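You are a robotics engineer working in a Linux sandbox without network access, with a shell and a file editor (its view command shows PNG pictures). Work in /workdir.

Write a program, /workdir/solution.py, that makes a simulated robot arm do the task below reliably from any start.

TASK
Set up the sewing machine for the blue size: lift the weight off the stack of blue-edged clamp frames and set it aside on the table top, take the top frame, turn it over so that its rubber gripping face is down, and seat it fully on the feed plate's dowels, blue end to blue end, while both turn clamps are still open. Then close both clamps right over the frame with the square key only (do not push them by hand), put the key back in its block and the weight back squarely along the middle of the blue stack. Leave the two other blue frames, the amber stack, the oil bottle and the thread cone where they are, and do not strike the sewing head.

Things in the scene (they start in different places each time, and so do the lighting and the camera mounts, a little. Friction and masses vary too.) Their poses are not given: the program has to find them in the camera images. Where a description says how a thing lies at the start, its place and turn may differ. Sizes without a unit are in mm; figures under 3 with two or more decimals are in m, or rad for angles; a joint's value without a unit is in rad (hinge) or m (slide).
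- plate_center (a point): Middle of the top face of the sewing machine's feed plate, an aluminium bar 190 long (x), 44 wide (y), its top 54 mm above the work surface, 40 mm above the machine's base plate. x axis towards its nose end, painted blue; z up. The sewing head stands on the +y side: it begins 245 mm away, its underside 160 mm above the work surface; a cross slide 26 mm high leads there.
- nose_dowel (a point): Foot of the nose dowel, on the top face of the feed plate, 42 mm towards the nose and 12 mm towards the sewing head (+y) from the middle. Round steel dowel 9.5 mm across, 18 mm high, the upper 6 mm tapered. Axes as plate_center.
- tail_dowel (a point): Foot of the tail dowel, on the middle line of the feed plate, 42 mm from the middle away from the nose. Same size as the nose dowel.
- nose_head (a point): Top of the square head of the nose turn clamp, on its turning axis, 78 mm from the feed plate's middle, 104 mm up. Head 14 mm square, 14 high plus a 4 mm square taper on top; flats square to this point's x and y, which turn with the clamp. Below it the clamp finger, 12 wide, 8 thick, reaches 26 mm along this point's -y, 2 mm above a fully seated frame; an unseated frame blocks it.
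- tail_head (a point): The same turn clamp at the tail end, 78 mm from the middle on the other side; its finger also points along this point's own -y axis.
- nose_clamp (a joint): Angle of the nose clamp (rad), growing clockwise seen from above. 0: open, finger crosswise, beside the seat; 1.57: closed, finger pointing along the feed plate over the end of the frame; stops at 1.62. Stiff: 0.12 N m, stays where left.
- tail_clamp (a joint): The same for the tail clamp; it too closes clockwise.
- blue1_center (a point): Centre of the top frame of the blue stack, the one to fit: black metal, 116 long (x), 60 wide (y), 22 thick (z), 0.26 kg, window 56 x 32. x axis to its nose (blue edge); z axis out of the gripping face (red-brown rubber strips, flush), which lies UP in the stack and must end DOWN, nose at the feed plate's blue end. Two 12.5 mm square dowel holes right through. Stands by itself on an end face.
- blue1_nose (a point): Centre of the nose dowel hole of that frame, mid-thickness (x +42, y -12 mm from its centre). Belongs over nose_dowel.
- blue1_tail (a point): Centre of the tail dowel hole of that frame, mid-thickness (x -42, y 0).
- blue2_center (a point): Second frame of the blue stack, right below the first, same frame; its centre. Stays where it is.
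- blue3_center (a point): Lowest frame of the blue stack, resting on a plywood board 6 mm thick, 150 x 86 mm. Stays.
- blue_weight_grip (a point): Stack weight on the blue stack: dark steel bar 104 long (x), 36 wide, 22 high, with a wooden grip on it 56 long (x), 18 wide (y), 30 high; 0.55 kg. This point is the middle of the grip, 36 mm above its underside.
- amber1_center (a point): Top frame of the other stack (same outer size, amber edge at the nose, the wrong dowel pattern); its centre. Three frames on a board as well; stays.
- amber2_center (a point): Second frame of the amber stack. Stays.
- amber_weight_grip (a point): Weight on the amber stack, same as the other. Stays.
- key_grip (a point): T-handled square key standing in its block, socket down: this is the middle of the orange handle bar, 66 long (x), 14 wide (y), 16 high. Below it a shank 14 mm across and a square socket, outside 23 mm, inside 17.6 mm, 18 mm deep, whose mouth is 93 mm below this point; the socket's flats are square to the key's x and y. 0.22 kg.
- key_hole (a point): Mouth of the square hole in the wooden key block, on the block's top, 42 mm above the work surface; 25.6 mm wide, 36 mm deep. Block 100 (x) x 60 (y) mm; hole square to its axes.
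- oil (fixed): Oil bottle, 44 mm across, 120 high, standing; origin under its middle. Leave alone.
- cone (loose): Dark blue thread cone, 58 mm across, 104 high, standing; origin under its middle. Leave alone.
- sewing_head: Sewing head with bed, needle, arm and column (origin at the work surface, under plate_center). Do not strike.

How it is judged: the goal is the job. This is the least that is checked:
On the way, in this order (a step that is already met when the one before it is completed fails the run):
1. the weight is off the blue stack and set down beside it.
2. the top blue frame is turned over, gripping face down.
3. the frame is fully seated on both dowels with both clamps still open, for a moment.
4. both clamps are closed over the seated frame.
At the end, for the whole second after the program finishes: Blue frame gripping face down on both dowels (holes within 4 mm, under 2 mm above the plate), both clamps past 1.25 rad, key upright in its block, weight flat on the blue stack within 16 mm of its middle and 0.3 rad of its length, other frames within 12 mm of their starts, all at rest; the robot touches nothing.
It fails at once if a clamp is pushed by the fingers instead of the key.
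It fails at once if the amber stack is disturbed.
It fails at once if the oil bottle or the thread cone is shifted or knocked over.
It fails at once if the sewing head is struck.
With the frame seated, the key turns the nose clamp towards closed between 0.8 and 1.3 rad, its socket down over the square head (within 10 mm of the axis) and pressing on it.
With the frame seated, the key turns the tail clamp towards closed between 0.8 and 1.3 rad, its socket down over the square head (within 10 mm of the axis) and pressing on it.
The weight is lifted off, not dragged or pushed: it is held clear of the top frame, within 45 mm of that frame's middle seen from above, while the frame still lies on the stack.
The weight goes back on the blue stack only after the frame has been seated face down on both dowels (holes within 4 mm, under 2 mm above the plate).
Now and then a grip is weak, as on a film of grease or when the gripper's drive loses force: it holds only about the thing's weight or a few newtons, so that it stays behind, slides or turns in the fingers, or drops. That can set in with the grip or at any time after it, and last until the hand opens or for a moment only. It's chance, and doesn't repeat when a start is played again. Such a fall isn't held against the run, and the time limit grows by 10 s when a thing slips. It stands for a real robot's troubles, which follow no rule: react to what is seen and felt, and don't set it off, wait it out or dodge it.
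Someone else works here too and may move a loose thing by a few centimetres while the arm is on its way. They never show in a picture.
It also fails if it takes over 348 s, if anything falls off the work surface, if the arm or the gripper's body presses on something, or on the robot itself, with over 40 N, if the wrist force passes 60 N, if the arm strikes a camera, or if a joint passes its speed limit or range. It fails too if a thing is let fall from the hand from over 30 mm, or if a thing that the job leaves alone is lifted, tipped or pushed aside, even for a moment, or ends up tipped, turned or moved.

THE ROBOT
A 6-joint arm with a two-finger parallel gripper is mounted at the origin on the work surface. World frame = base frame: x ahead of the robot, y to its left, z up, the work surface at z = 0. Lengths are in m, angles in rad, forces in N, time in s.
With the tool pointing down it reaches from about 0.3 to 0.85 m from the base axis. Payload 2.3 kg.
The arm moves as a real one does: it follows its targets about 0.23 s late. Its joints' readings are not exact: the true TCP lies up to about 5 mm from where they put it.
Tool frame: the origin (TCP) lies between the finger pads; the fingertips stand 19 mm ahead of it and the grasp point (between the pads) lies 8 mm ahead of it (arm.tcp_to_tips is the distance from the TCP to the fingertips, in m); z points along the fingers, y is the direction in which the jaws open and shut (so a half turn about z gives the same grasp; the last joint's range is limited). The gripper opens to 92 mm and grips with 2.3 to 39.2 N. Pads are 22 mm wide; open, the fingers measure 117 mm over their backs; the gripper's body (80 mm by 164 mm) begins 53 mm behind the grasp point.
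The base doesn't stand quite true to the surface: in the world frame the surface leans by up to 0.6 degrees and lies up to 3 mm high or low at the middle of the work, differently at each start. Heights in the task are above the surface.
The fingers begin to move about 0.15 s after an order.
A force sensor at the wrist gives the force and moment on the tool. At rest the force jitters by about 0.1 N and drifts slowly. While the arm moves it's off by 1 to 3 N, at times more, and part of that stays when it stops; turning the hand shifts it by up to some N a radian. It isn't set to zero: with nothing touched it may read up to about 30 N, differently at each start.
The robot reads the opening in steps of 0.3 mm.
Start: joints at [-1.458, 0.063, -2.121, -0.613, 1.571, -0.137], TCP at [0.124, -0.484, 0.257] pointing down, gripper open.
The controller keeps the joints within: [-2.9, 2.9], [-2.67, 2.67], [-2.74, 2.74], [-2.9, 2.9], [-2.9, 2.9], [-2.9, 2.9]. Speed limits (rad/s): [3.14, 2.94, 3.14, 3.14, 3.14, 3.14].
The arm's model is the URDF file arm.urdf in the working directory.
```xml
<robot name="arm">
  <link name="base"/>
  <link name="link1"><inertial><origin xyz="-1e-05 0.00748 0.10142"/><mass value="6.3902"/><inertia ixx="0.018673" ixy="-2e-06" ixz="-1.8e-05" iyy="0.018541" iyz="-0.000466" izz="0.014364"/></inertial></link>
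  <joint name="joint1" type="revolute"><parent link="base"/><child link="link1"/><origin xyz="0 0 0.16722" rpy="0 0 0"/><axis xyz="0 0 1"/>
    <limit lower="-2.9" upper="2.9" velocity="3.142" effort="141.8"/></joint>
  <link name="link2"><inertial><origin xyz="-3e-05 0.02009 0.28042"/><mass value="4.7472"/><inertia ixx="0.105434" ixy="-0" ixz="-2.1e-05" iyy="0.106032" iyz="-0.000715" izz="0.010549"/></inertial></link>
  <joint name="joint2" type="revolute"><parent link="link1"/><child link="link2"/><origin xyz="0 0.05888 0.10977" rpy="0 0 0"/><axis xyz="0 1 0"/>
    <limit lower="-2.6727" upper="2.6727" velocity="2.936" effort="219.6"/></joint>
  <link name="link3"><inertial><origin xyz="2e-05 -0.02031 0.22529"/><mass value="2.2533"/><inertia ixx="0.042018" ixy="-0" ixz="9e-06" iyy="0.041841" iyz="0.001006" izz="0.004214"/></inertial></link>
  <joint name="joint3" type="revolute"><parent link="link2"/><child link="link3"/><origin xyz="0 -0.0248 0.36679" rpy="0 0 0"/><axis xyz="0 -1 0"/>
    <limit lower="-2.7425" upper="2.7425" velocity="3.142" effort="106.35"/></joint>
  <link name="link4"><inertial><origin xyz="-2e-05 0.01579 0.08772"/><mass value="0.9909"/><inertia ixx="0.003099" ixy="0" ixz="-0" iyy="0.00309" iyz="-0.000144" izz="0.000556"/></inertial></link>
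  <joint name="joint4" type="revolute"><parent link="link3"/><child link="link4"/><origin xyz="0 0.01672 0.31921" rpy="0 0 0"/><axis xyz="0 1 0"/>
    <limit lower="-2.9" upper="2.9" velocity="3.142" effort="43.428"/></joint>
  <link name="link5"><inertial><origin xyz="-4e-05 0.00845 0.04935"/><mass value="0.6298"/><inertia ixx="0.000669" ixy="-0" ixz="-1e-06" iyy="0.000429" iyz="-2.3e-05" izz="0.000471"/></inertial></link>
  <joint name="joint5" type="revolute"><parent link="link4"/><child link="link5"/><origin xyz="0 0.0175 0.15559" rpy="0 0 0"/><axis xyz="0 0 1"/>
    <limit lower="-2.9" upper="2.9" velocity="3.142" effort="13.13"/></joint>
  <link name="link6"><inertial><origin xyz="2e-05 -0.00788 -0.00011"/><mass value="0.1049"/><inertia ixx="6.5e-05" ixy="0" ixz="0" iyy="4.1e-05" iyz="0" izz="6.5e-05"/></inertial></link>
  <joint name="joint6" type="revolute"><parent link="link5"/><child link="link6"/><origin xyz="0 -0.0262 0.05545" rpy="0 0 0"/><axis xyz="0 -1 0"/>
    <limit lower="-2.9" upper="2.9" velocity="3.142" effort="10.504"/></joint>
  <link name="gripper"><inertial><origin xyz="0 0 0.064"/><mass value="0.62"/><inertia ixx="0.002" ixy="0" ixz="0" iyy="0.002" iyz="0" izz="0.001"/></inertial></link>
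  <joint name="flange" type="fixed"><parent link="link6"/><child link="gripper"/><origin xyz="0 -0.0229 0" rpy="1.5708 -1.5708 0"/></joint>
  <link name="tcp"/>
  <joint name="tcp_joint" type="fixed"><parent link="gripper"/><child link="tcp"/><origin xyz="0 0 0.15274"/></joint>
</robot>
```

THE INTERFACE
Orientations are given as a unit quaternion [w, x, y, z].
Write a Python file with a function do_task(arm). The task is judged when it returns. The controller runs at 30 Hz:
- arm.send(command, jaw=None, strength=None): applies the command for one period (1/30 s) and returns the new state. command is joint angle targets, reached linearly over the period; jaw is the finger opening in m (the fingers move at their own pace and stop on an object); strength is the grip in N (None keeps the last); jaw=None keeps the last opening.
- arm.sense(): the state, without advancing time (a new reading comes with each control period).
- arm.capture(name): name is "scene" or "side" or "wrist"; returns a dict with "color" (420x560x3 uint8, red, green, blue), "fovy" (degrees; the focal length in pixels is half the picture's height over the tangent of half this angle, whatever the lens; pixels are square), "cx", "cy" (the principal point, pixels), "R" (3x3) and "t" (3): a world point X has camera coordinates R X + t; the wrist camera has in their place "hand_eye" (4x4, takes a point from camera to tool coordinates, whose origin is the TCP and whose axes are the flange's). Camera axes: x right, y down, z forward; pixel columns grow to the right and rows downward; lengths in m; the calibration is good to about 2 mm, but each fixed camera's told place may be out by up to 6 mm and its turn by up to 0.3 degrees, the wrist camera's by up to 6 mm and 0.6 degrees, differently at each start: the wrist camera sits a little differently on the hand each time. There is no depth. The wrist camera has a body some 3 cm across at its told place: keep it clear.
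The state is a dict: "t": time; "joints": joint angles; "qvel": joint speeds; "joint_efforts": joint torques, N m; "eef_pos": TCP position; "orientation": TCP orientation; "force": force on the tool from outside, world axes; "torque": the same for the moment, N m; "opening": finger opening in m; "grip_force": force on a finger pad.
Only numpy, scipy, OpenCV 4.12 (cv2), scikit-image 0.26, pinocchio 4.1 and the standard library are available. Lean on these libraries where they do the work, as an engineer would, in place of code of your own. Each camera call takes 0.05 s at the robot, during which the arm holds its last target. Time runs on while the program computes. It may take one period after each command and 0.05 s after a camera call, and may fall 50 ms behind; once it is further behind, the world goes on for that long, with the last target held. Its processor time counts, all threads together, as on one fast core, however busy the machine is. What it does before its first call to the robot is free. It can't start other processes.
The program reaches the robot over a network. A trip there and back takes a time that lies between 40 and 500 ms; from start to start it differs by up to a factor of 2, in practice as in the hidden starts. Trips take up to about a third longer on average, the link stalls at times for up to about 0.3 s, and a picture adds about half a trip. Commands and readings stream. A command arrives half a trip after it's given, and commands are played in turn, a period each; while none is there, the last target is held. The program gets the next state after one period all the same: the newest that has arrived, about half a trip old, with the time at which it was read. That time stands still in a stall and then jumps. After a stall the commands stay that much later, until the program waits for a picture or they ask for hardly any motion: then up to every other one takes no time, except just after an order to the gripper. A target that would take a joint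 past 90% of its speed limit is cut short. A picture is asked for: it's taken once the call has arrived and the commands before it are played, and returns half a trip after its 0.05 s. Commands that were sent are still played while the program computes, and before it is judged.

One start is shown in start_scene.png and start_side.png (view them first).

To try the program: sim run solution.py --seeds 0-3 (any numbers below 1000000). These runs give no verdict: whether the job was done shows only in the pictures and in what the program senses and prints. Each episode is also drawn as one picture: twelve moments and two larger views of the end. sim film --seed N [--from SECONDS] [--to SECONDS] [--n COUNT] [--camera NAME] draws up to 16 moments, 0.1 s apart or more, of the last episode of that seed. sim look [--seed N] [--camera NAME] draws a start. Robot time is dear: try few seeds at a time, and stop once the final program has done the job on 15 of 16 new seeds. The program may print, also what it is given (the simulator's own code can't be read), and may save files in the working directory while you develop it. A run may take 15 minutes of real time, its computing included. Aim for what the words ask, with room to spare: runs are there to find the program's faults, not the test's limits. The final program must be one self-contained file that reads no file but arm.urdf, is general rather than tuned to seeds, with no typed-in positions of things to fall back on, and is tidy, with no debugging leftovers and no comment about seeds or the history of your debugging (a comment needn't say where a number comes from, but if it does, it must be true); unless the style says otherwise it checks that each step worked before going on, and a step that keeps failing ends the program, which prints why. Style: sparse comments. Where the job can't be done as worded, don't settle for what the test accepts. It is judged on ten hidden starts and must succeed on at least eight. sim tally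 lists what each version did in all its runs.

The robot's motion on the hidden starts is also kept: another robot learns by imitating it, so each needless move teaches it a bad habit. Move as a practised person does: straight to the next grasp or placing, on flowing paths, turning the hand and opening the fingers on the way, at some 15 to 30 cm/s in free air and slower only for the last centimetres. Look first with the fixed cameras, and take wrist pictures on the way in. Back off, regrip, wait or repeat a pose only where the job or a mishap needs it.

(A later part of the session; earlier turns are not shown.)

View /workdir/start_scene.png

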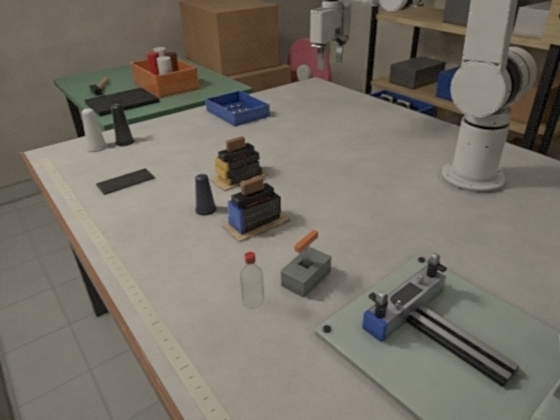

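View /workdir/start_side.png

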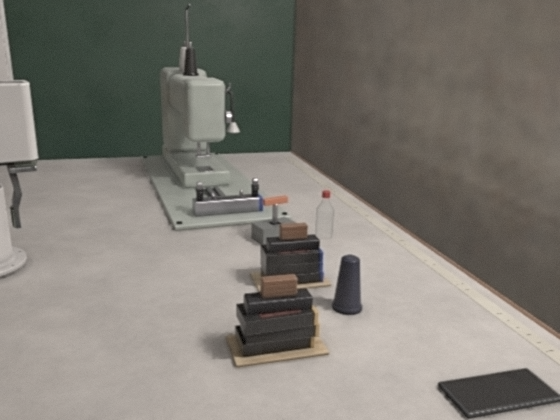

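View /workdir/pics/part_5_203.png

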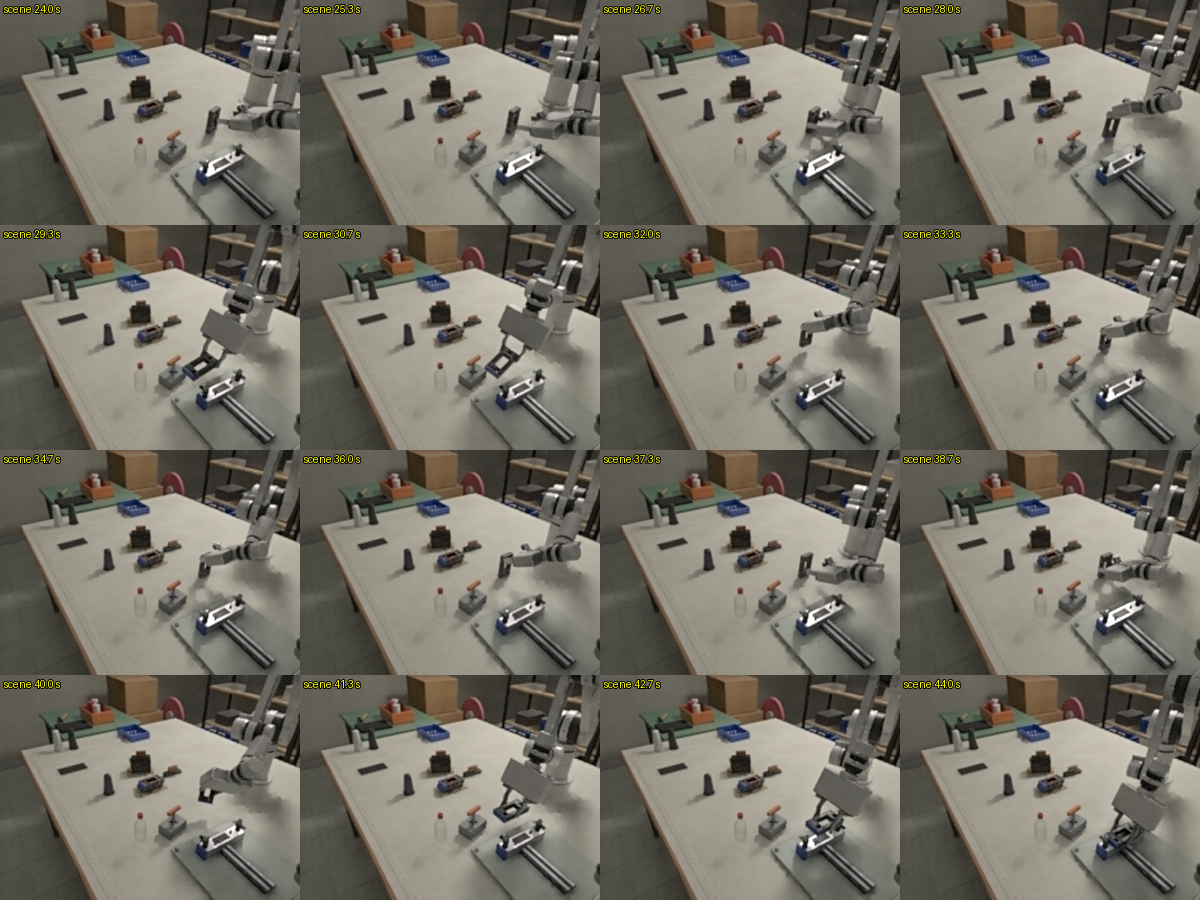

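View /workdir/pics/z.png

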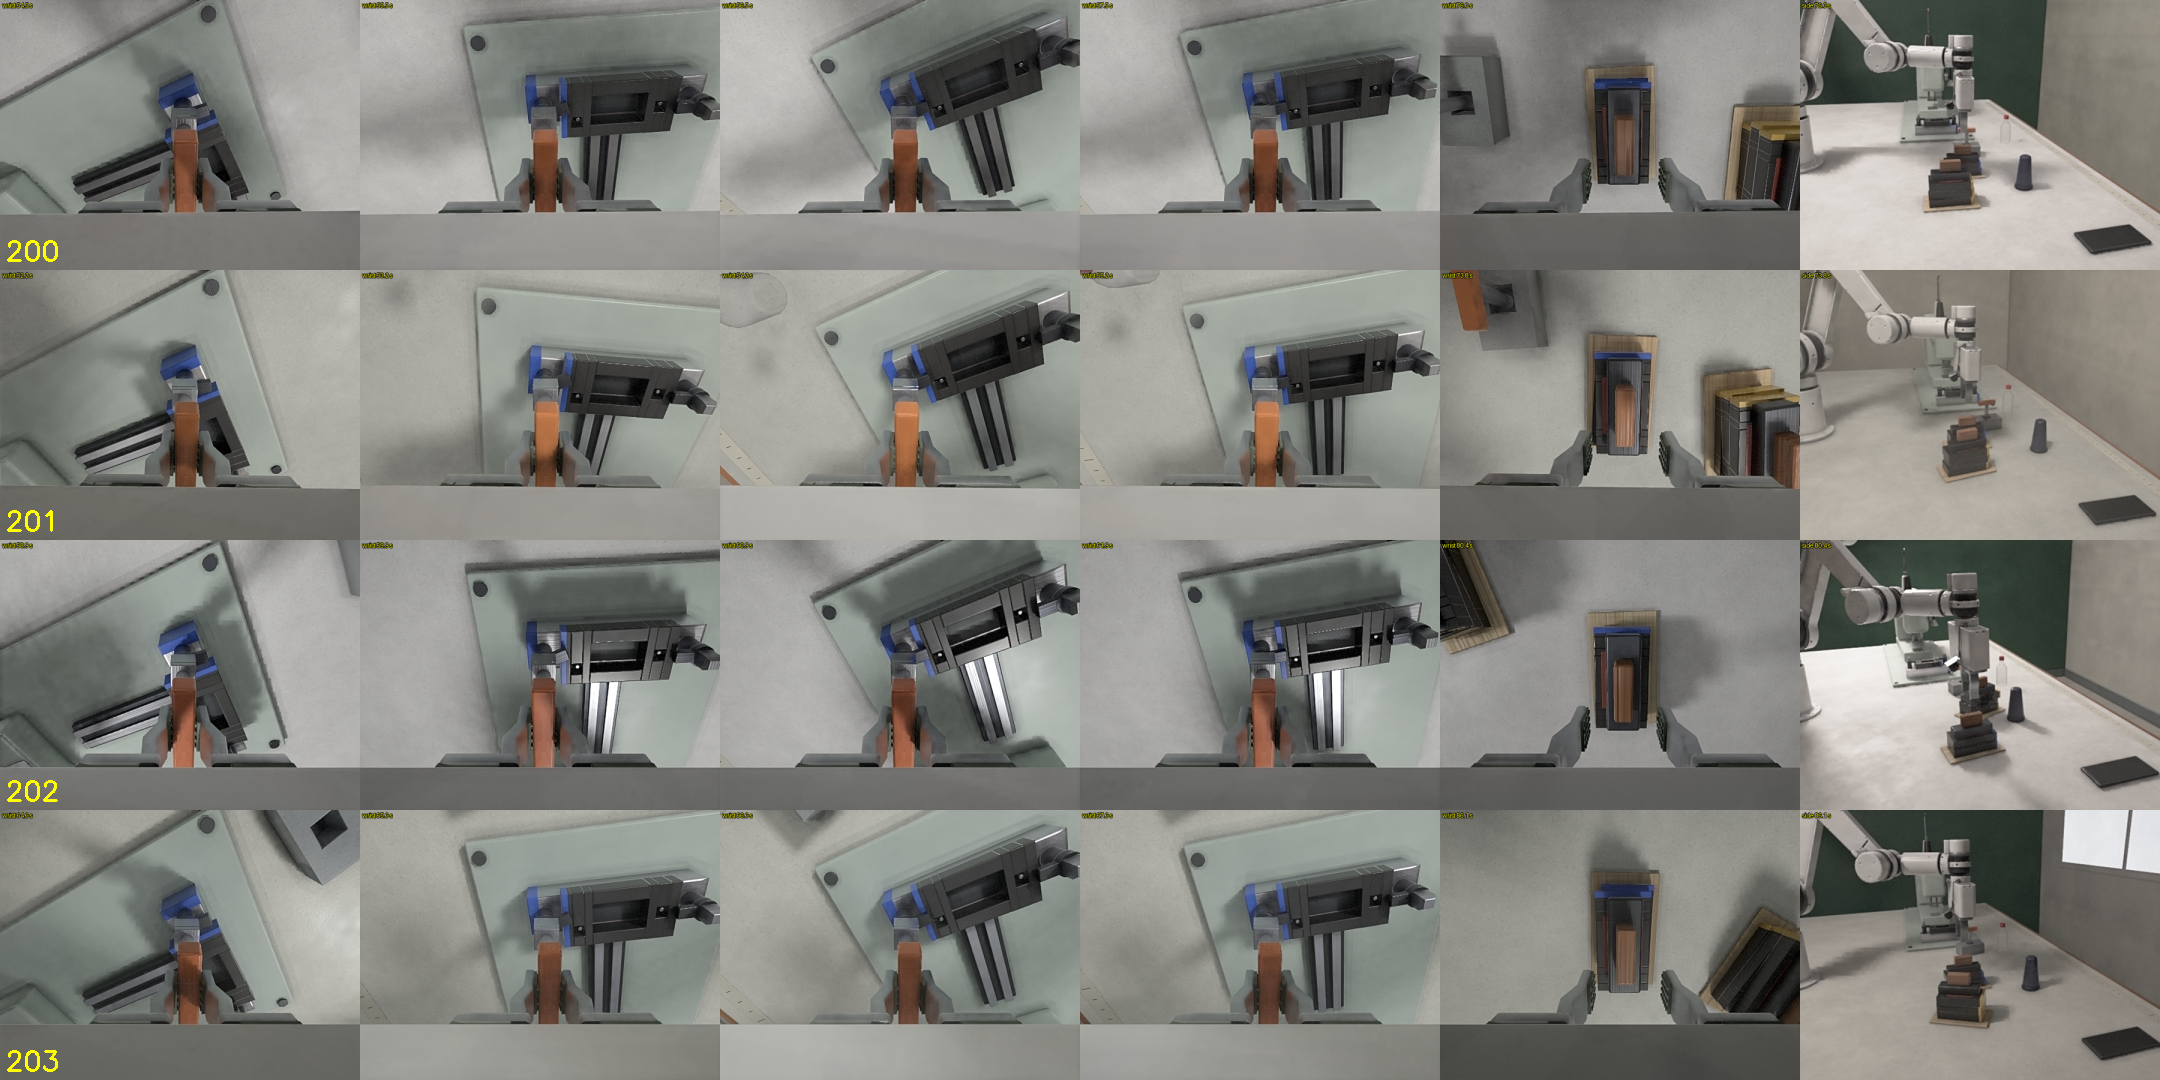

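```bash
cd /workdir && md5sum solution.py; sim tally | tail -2; sed -i 's/--from {T-21.5} --to {T-18.5}/--from {T-19.5} --to {T-16.5}/' dev/chk.py; sim run solution.py --seeds 204-207 2>&1 | tail -60
```

```text
6746e226959d0a5ac41a69b11cbc0081  solution.py
version 17, trial.py: 4 runs, on seeds 11,13,15-16; peak wrist force 28 N, highest fall 0 mm, largest shift of a thing to be left alone 0 mm
version 18, solution.py as it stands: 4 runs, on seeds 200-203; peak wrist force 23 N, highest fall 0 mm, largest shift of a thing to be left alone 0 mm
seed 204: ran (81.58 s, 0.7 s of it while the program computed)
  peaks (forces smoothed over 0.04 s; joint_speed as a share of its limit): {'wrist_N': 24.07, 'joint_speed': 0.54}
  printed:
    The machine is set up.
seed 205: ran (79.48 s, 1.07 s of it while the program computed)
  peaks (forces smoothed over 0.04 s; joint_speed as a share of its limit): {'wrist_N': 24.14, 'joint_speed': 0.54}
  printed:
    The machine is set up.
seed 206: ran (103.17 s, 3.17 s of it while the program computed)
  peaks (forces smoothed over 0.04 s; joint_speed as a share of its limit): {'wrist_N': 22.9, 'joint_speed': 0.53}
  printed:
    park weight: the weight slipped out of the fingers
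    stand frame: the frame slipped out of the fingers
    The machine is set up.
seed 207: ran (77.98 s, 1.02 s of it while the program computed)
  peaks (forces smoothed over 0.04 s; joint_speed as a share of its limit): {'wrist_N': 23.23, 'joint_speed': 0.53}
  printed:
    The machine is set up.
seed 204 drawn, picture: /workdir/pics/film_81_204.png
seed 205 drawn, picture: /workdir/pics/film_81_205.png
seed 206 drawn, picture: /workdir/pics/film_81_206.png
seed 207 drawn, picture: /workdir/pics/film_81_207.png
4 run
```

```bash
cd /workdir && python dev/chk.py 204:81.6 205:79.5 206:103.2 207:78; sim tally | tail -1
```

View /workdir/pics/z.png

View /workdir/pics/film_81_206.png

```text
version 18, solution.py as it stands: 8 runs, on seeds 200-207; peak wrist force 24 N, highest fall 0 mm, largest shift of a thing to be left alone 0 mm
```

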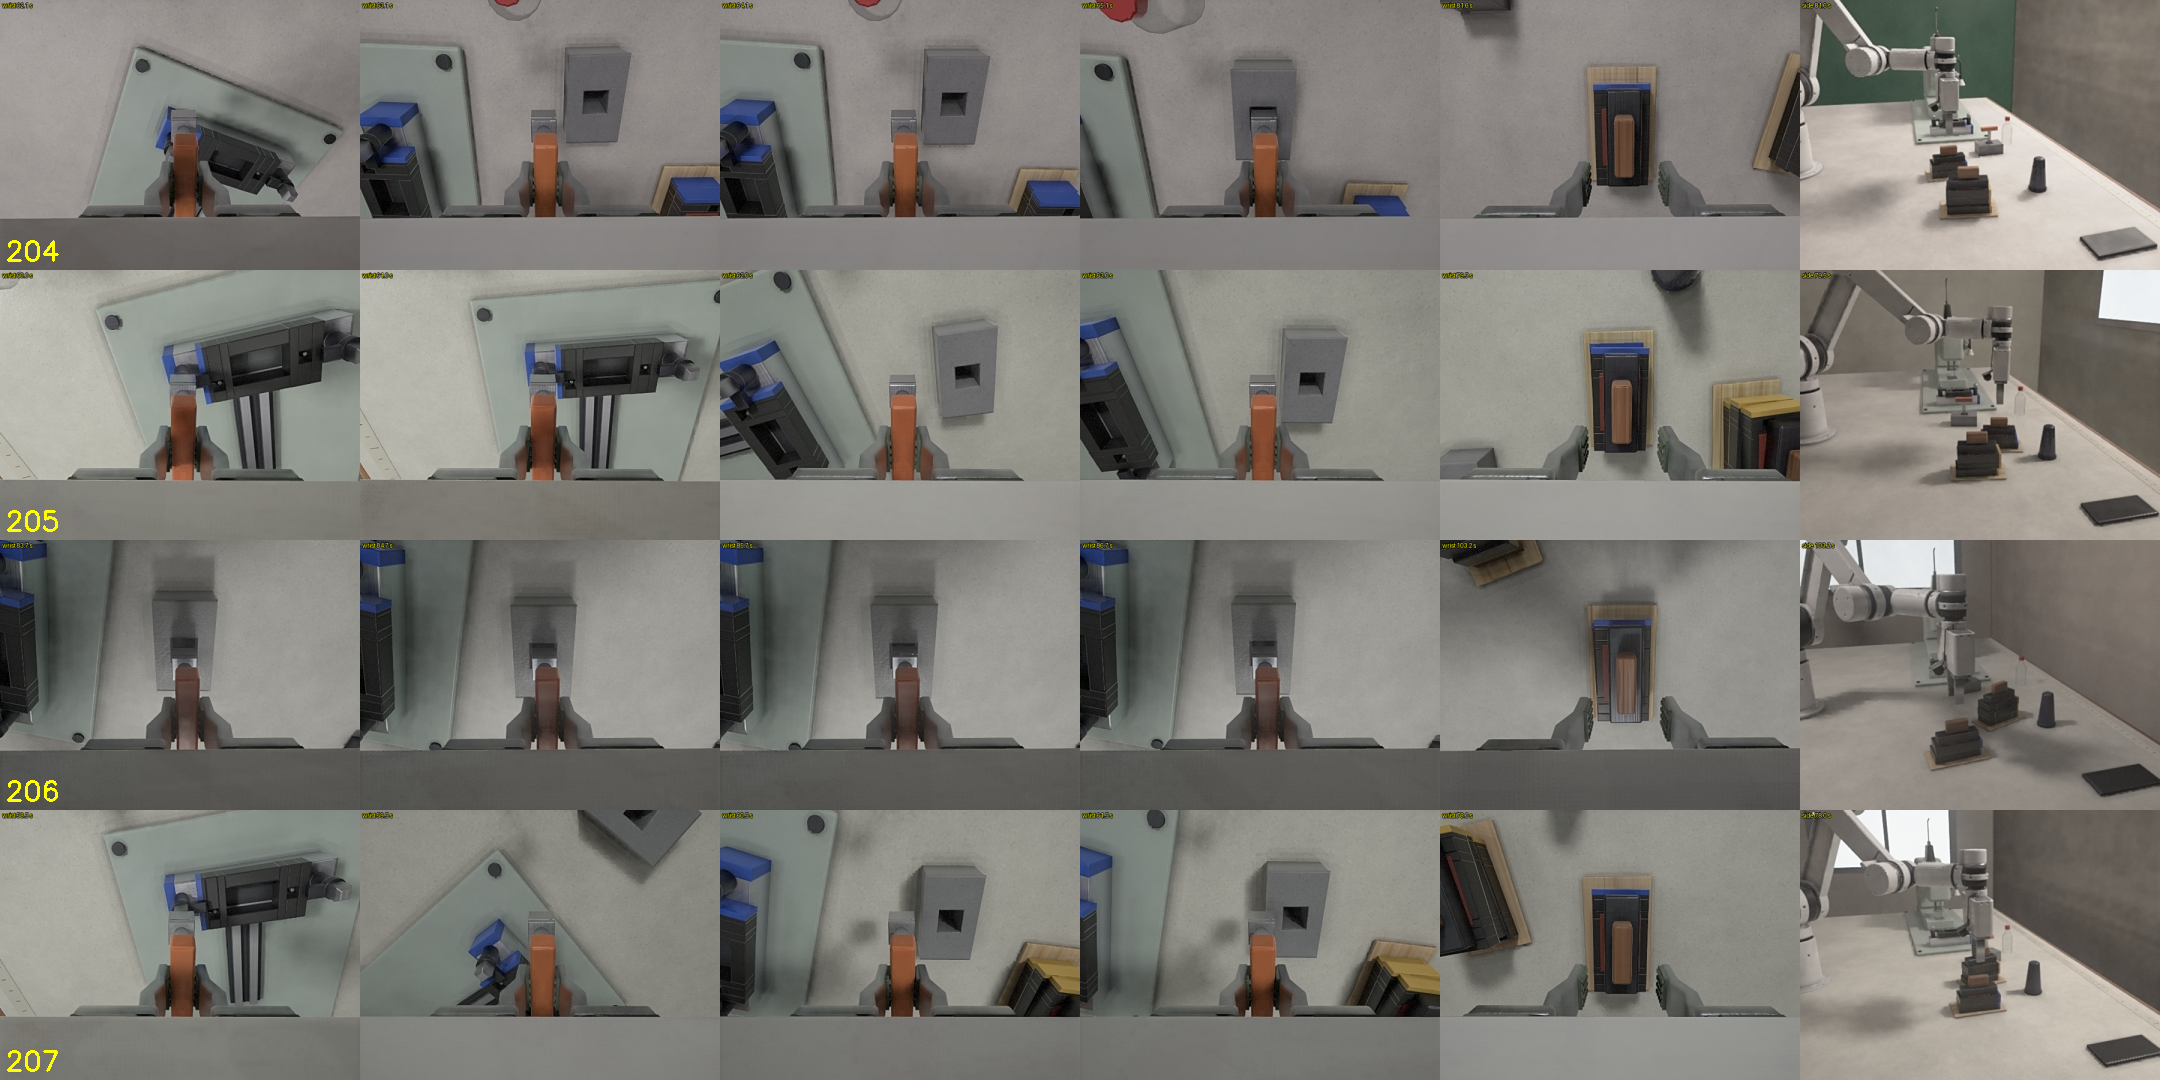

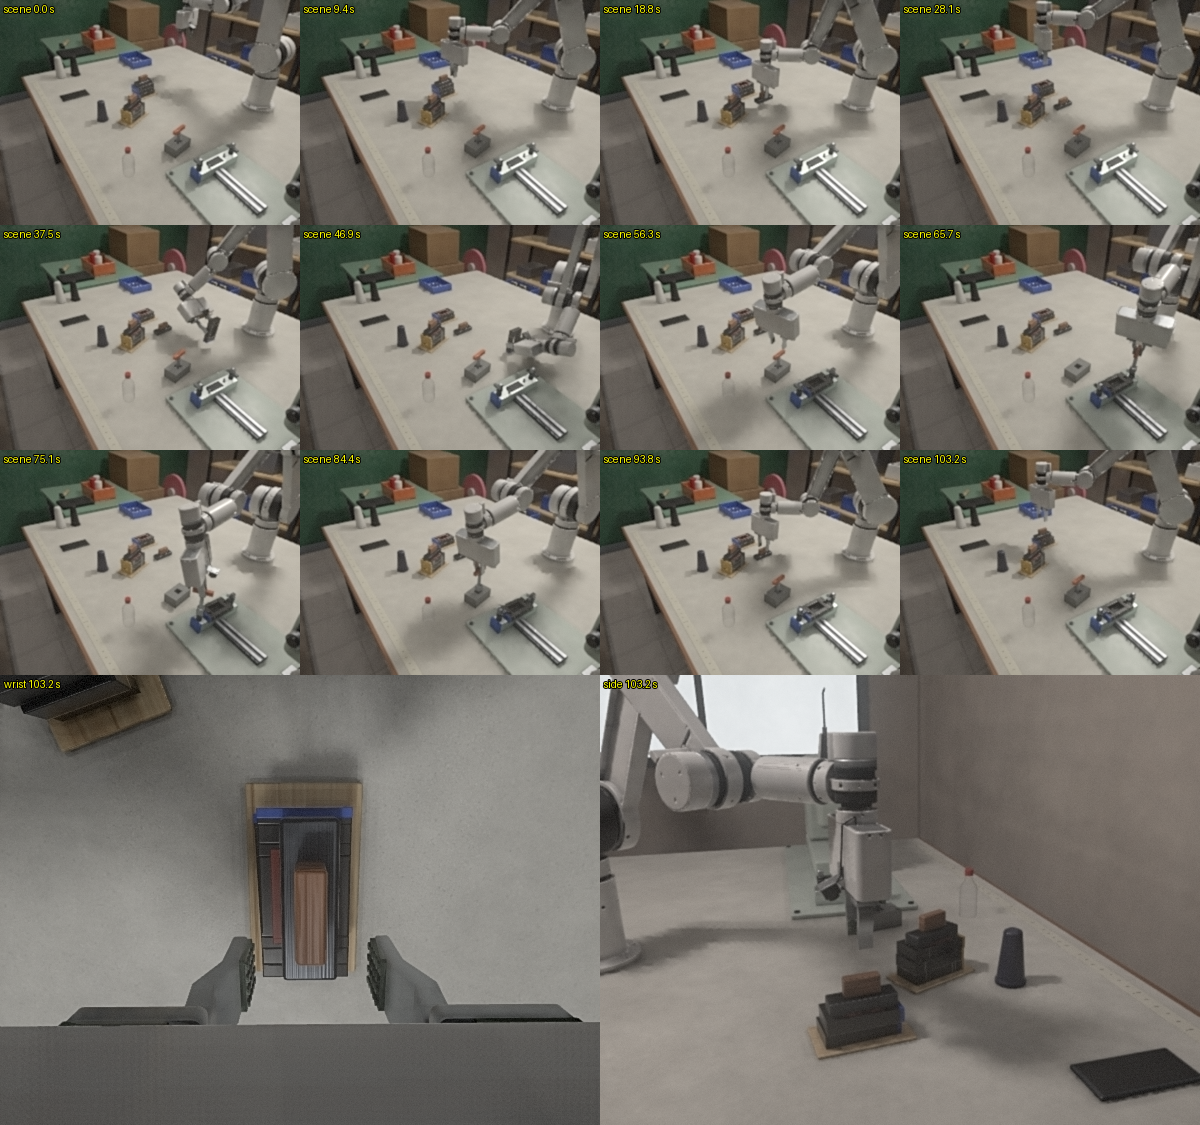

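```bash
cd /workdir && sed -i 's/--from {T-19.5} --to {T-16.5}/--from {T-21} --to {T-18}/' dev/chk.py; sim run solution.py --seeds 208-211 2>&1 | tee /tmp/r.txt | tail -60; python dev/chk.py 206:98.5 $(grep -oP '^seed \K\d+: ran \([\d.]+' /tmp/r.txt | sed 's/: ran (/:/'); sim tally | tail -1
```

View /workdir/pics/z.png

```text
seed 208: ran (99.64 s, 3.88 s of it while the program computed)
  peaks (forces smoothed over 0.04 s; joint_speed as a share of its limit): {'wrist_N': 23.12, 'joint_speed': 0.53}
  printed:
    close clamp: the key slipped out of the fingers
    close clamp: the frame is not on its seat
    The machine is set up.
seed 209: ran (74.08 s, 0.83 s of it while the program computed)
  peaks (forces smoothed over 0.04 s; joint_speed as a share of its limit): {'wrist_N': 25.03, 'joint_speed': 0.53}
  printed:
    The machine is set up.
seed 210: ran (74.77 s, 0.74 s of it while the program computed)
  peaks (forces smoothed over 0.04 s; joint_speed as a share of its limit): {'wrist_N': 22.44, 'joint_speed': 0.53}
  printed:
    The machine is set up.
seed 211: ran (87.17 s, 1.98 s of it while the program computed)
  peaks (forces smoothed over 0.04 s; joint_speed as a share of its limit): {'wrist_N': 25.67, 'joint_speed': 0.53}
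  printed:
    park weight: the weight slipped out of the fingers
    The machine is set up.
seed 208 drawn, picture: /workdir/pics/film_85_208.png
seed 209 drawn, picture: /workdir/pics/film_85_209.png
seed 210 drawn, picture: /workdir/pics/film_85_210.png
seed 211 drawn, picture: /workdir/pics/film_85_211.png
4 run
version 18, solution.py as it stands: 12 runs, on seeds 200-211; peak wrist force 26 N, highest fall 0 mm, largest shift of a thing to be left alone 0 mm
```

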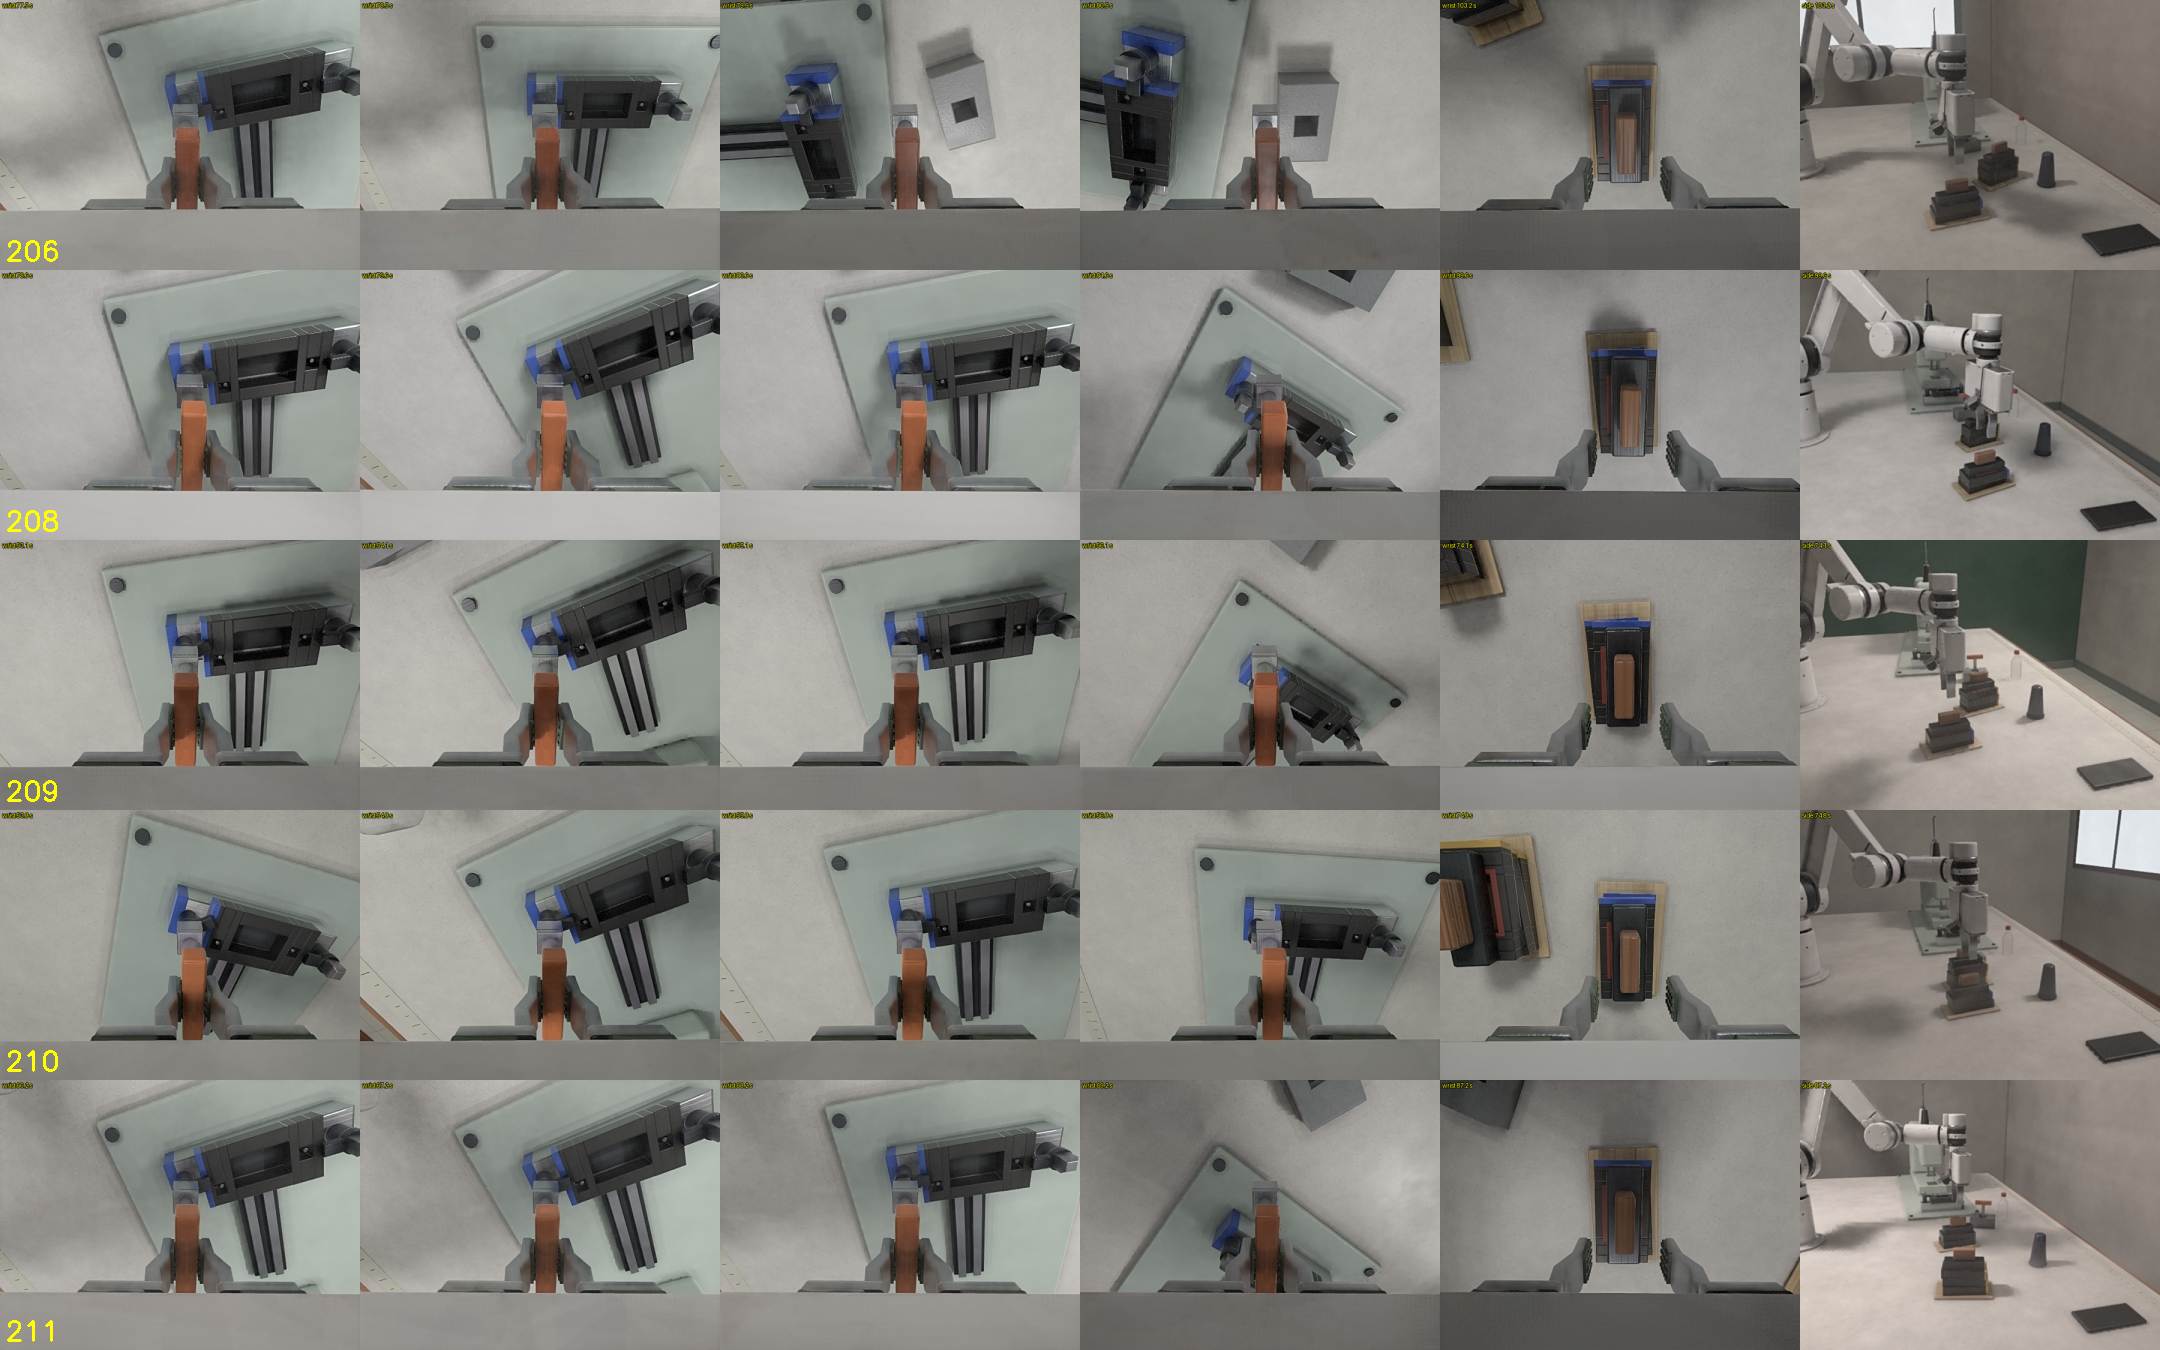

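```bash
cd /workdir && cp $(sim film --seed 208 --from 36 --to 72 --n 16 | awk '{print $2}') pics/a.png; cp $(sim film --seed 208 --from 36 --to 72 --n 16 --camera wrist | awk '{print $2}') pics/b.png
```

View /workdir/pics/a.png

View /workdir/pics/b.png

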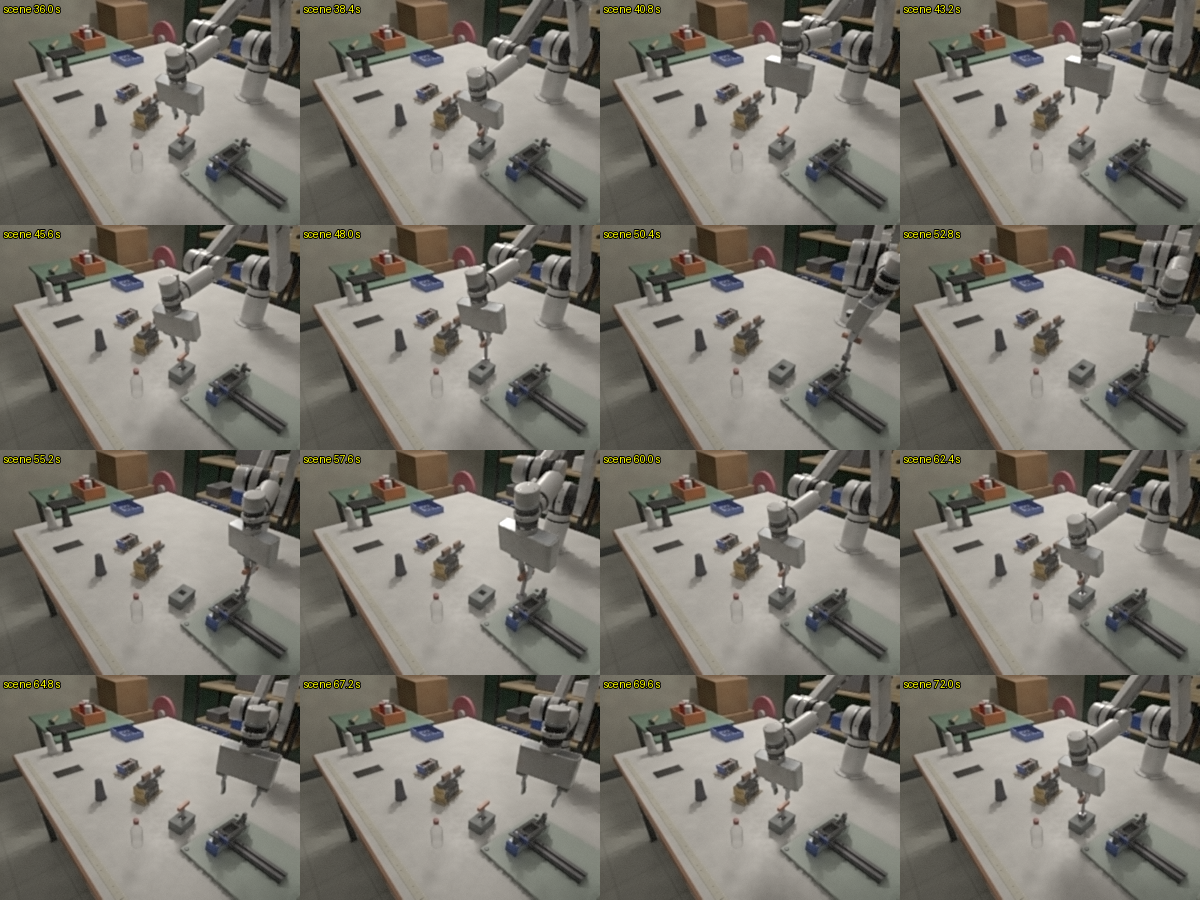

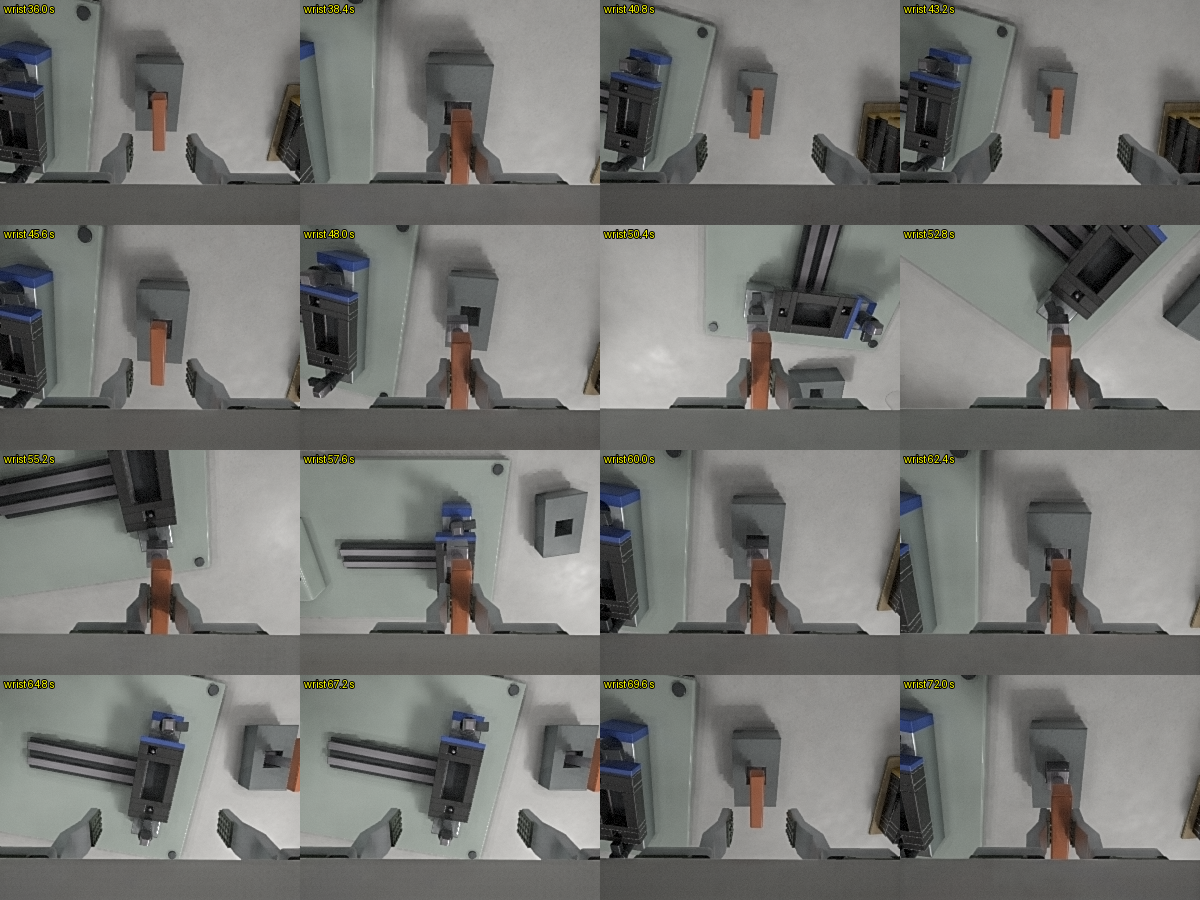

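```bash
cd /workdir && cat > dev/t31.py <<'E'
from rd import *
for tag,a,b in(('56647',5.5,9),('54813',5.8,8.6)):
    L=log(load(tag));F0=L[0][2]['force'][2];print(tag)
    for c,j,s in L[::3]:
        if a<s['t']<b:print(f"  {s['t']:.2f} z {s['eef_pos'][2]*1000:.0f} op {s['opening']*1000:.1f} grip {s['grip_force']:.1f} fz {s['force'][2]-F0:.1f}")
for f in sorted(glob.glob('runs/[0-9]*.pkl')):
    R=load(f[5:-4]);o=[]
    for r in R:
        if r[0]=='fit' and r[2]=='weight':
            w=world(r[4]);t=w.D.get('weight')
            if t and t.parent==HAND:o.append(round(float(w.local(t)[2,3]*1000-8),1))
    print(f[5:-4],'weight slide mm',o)
E
python dev/t31.py; for f in runs/5*.pkl; do python dev/fits.py $(basename $f .pkl) | grep -A1 'nose clamp' | grep ' frame ' | cut -c1-70; done
```

```text
56647
  5.53 z 158 op 46.0 grip 0.0 fz -0.0
  5.62 z 149 op 46.0 grip 0.0 fz -0.4
  5.72 z 140 op 46.0 grip 0.0 fz -0.3
  5.83 z 130 op 46.0 grip 0.0 fz -0.4
  5.92 z 124 op 46.0 grip 0.0 fz -0.5
  6.02 z 122 op 46.0 grip 0.0 fz -0.1
  6.12 z 122 op 46.0 grip 0.0 fz 0.1
  6.22 z 123 op 38.9 grip 0.0 fz 0.0
  6.33 z 123 op 25.5 grip 0.0 fz 0.1
  6.42 z 123 op 17.9 grip 14.0 fz 0.2
  6.52 z 123 op 17.9 grip 14.0 fz 0.0
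  6.61 z 123 op 17.9 grip 14.0 fz 0.6
  6.71 z 123 op 17.9 grip 14.0 fz 0.4
  6.83 z 123 op 17.9 grip 14.0 fz 0.6
  6.92 z 123 op 17.9 grip 14.0 fz -1.8
  7.03 z 128 op 17.9 grip 14.0 fz -2.6
  7.12 z 141 op 15.3 grip 0.5 fz -0.7
  7.22 z 156 op 2.4 grip 0.0 fz 0.4
  7.32 z 168 op 0.5 grip 0.0 fz 0.4
  7.42 z 175 op 0.5 grip 0.0 fz 0.3
  7.53 z 177 op 0.5 grip 0.0 fz -0.4
  7.62 z 179 op 0.5 grip 0.0 fz -0.4
  7.72 z 182 op 0.5 grip 0.0 fz -0.2
  7.83 z 183 op 0.5 grip 0.0 fz -0.5
  7.92 z 184 op 0.5 grip 0.0 fz -0.4
  8.02 z 187 op 0.5 grip 0.0 fz -0.1
  8.10 z 193 op 0.5 grip 0.0 fz -0.3
  8.22 z 203 op 0.5 grip 0.0 fz 0.0
  8.32 z 209 op 2.6 grip 0.0 fz 0.2
  8.43 z 215 op 13.7 grip 0.0 fz 0.1
  8.53 z 220 op 26.6 grip 0.0 fz 0.0
54813
  5.83 z 126 op 46.0 grip 0.0 fz 0.3
  5.92 z 119 op 46.0 grip 0.0 fz -0.4
  6.03 z 113 op 46.0 grip 0.0 fz -0.1
  6.12 z 113 op 46.0 grip 0.0 fz 0.3
  6.23 z 113 op 42.3 grip 0.0 fz 0.4
  6.33 z 114 op 30.8 grip 0.0 fz 0.4
  6.42 z 114 op 18.9 grip 2.3 fz 3.4
  6.53 z 114 op 17.9 grip 14.0 fz -0.0
  6.57 z 114 op 17.9 grip 14.0 fz -0.1
  6.57 z 114 op 17.9 grip 14.0 fz -0.1
  6.82 z 114 op 17.9 grip 14.0 fz -0.4
  6.92 z 114 op 17.9 grip 14.0 fz 1.5
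  7.04 z 114 op 17.9 grip 14.0 fz 2.9
  7.14 z 114 op 17.9 grip 14.0 fz 1.6
  7.24 z 114 op 17.9 grip 14.0 fz -5.1
  7.33 z 118 op 17.9 grip 14.0 fz -6.2
  7.42 z 132 op 17.9 grip 14.0 fz -5.4
  7.53 z 148 op 17.9 grip 14.0 fz -3.6
  7.63 z 159 op 17.9 grip 14.0 fz -4.2
  7.70 z 164 op 17.9 grip 14.0 fz -4.2
  7.83 z 169 op 17.9 grip 14.0 fz -5.0
  7.94 z 173 op 17.9 grip 14.0 fz -5.1
  8.03 z 176 op 17.9 grip 14.0 fz -4.1
  8.14 z 176 op 17.9 grip 14.0 fz -3.4
  8.23 z 173 op 17.9 grip 14.0 fz -4.4
  8.33 z 166 op 17.9 grip 14.0 fz -4.8
  8.43 z 157 op 17.9 grip 14.0 fz -4.4
  8.54 z 144 op 17.9 grip 14.0 fz -4.6
52054 weight slide mm [2.3, 1.5]
52490 weight slide mm [1.6, 0.9]
53385 weight slide mm [2.0, 2.2]
53972 weight slide mm [1.6, 1.1]
54249 weight slide mm [1.9, 0.7]
54293 weight slide mm [2.1, 2.0]
54813 weight slide mm [1.5, 0.9]
56036 weight slide mm [2.0]
56120 weight slide mm [2.0, 2.0]
56207 weight slide mm [1.6, 2.3]
56341 weight slide mm [2.1, 2.2]
56443 weight slide mm [2.1, 2.5]
56647 weight slide mm [1.4, 1.0]
56849 weight slide mm [1.8, 5.1, 8.0, 1.3]
57212 weight slide mm [1.9, 2.1]
57542 weight slide mm [2.0, 1.3]
   13 48.7 frame 0.9 [565.7 229.2  62.6 179.8  -0.8  -4.7] cam [-0.4  
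   13 51.6 frame 0.88 [489.4 242.8  64.3 179.9  -0.3  -2.9] cam [-2.2 
   13 50.7 frame 0.9 [ 566.9  210.1   63.2 -179.7    0.3    5.2] cam [
   13 49.0 frame 0.91 [ 470.4  193.4   63.6 -180.    -0.9   -5.3] cam 
   13 49.7 frame 0.91 [493.7 248.3  63.9 179.5  -0.3  -1.5] cam [-2.2 
   16 61.2 frame 0.88 [476.9 224.3  63.3 179.7  -0.5   3.3] cam [ 1.6 
   13 50.5 frame 0.85 [ 523.4  222.4   62.9 -179.5   -0.    -5.6] cam 
   13 52.8 frame 0.8 [ 540.   216.8   63.6 -179.5   -0.5   -2.9] cam [
   13 48.5 frame 0.82 [ 459.5  209.2   63.4 -179.5   -1.1    1.1] cam 
   13 52.3 frame 0.84 [ 522.1  198.6   63.7 -179.8   -0.    -2. ] cam 
   13 50.6 frame 0.86 [ 528.6  238.1   65.2 -179.6    0.2   -4.9] cam 
   17 58.6 frame 0.91 [ 537.6  247.6   62.8 -179.3   -0.1    4.2] cam 
   18 59.7 frame 0.91 [ 544.5  233.9   62.8 -179.6    0.    -3.9] cam 
   13 49.9 frame 0.87 [ 569.   231.3   62.7 -179.7   -0.4   -4.2] cam 
   16 59.0 frame 0.81 [ 583.6  244.2   64.2 -179.9   -0.9   -2.2] cam 
   17 62.4 frame 0.8 [583.2 243.8  63.6 179.4  -0.4  -2. ] cam [-1.8
```

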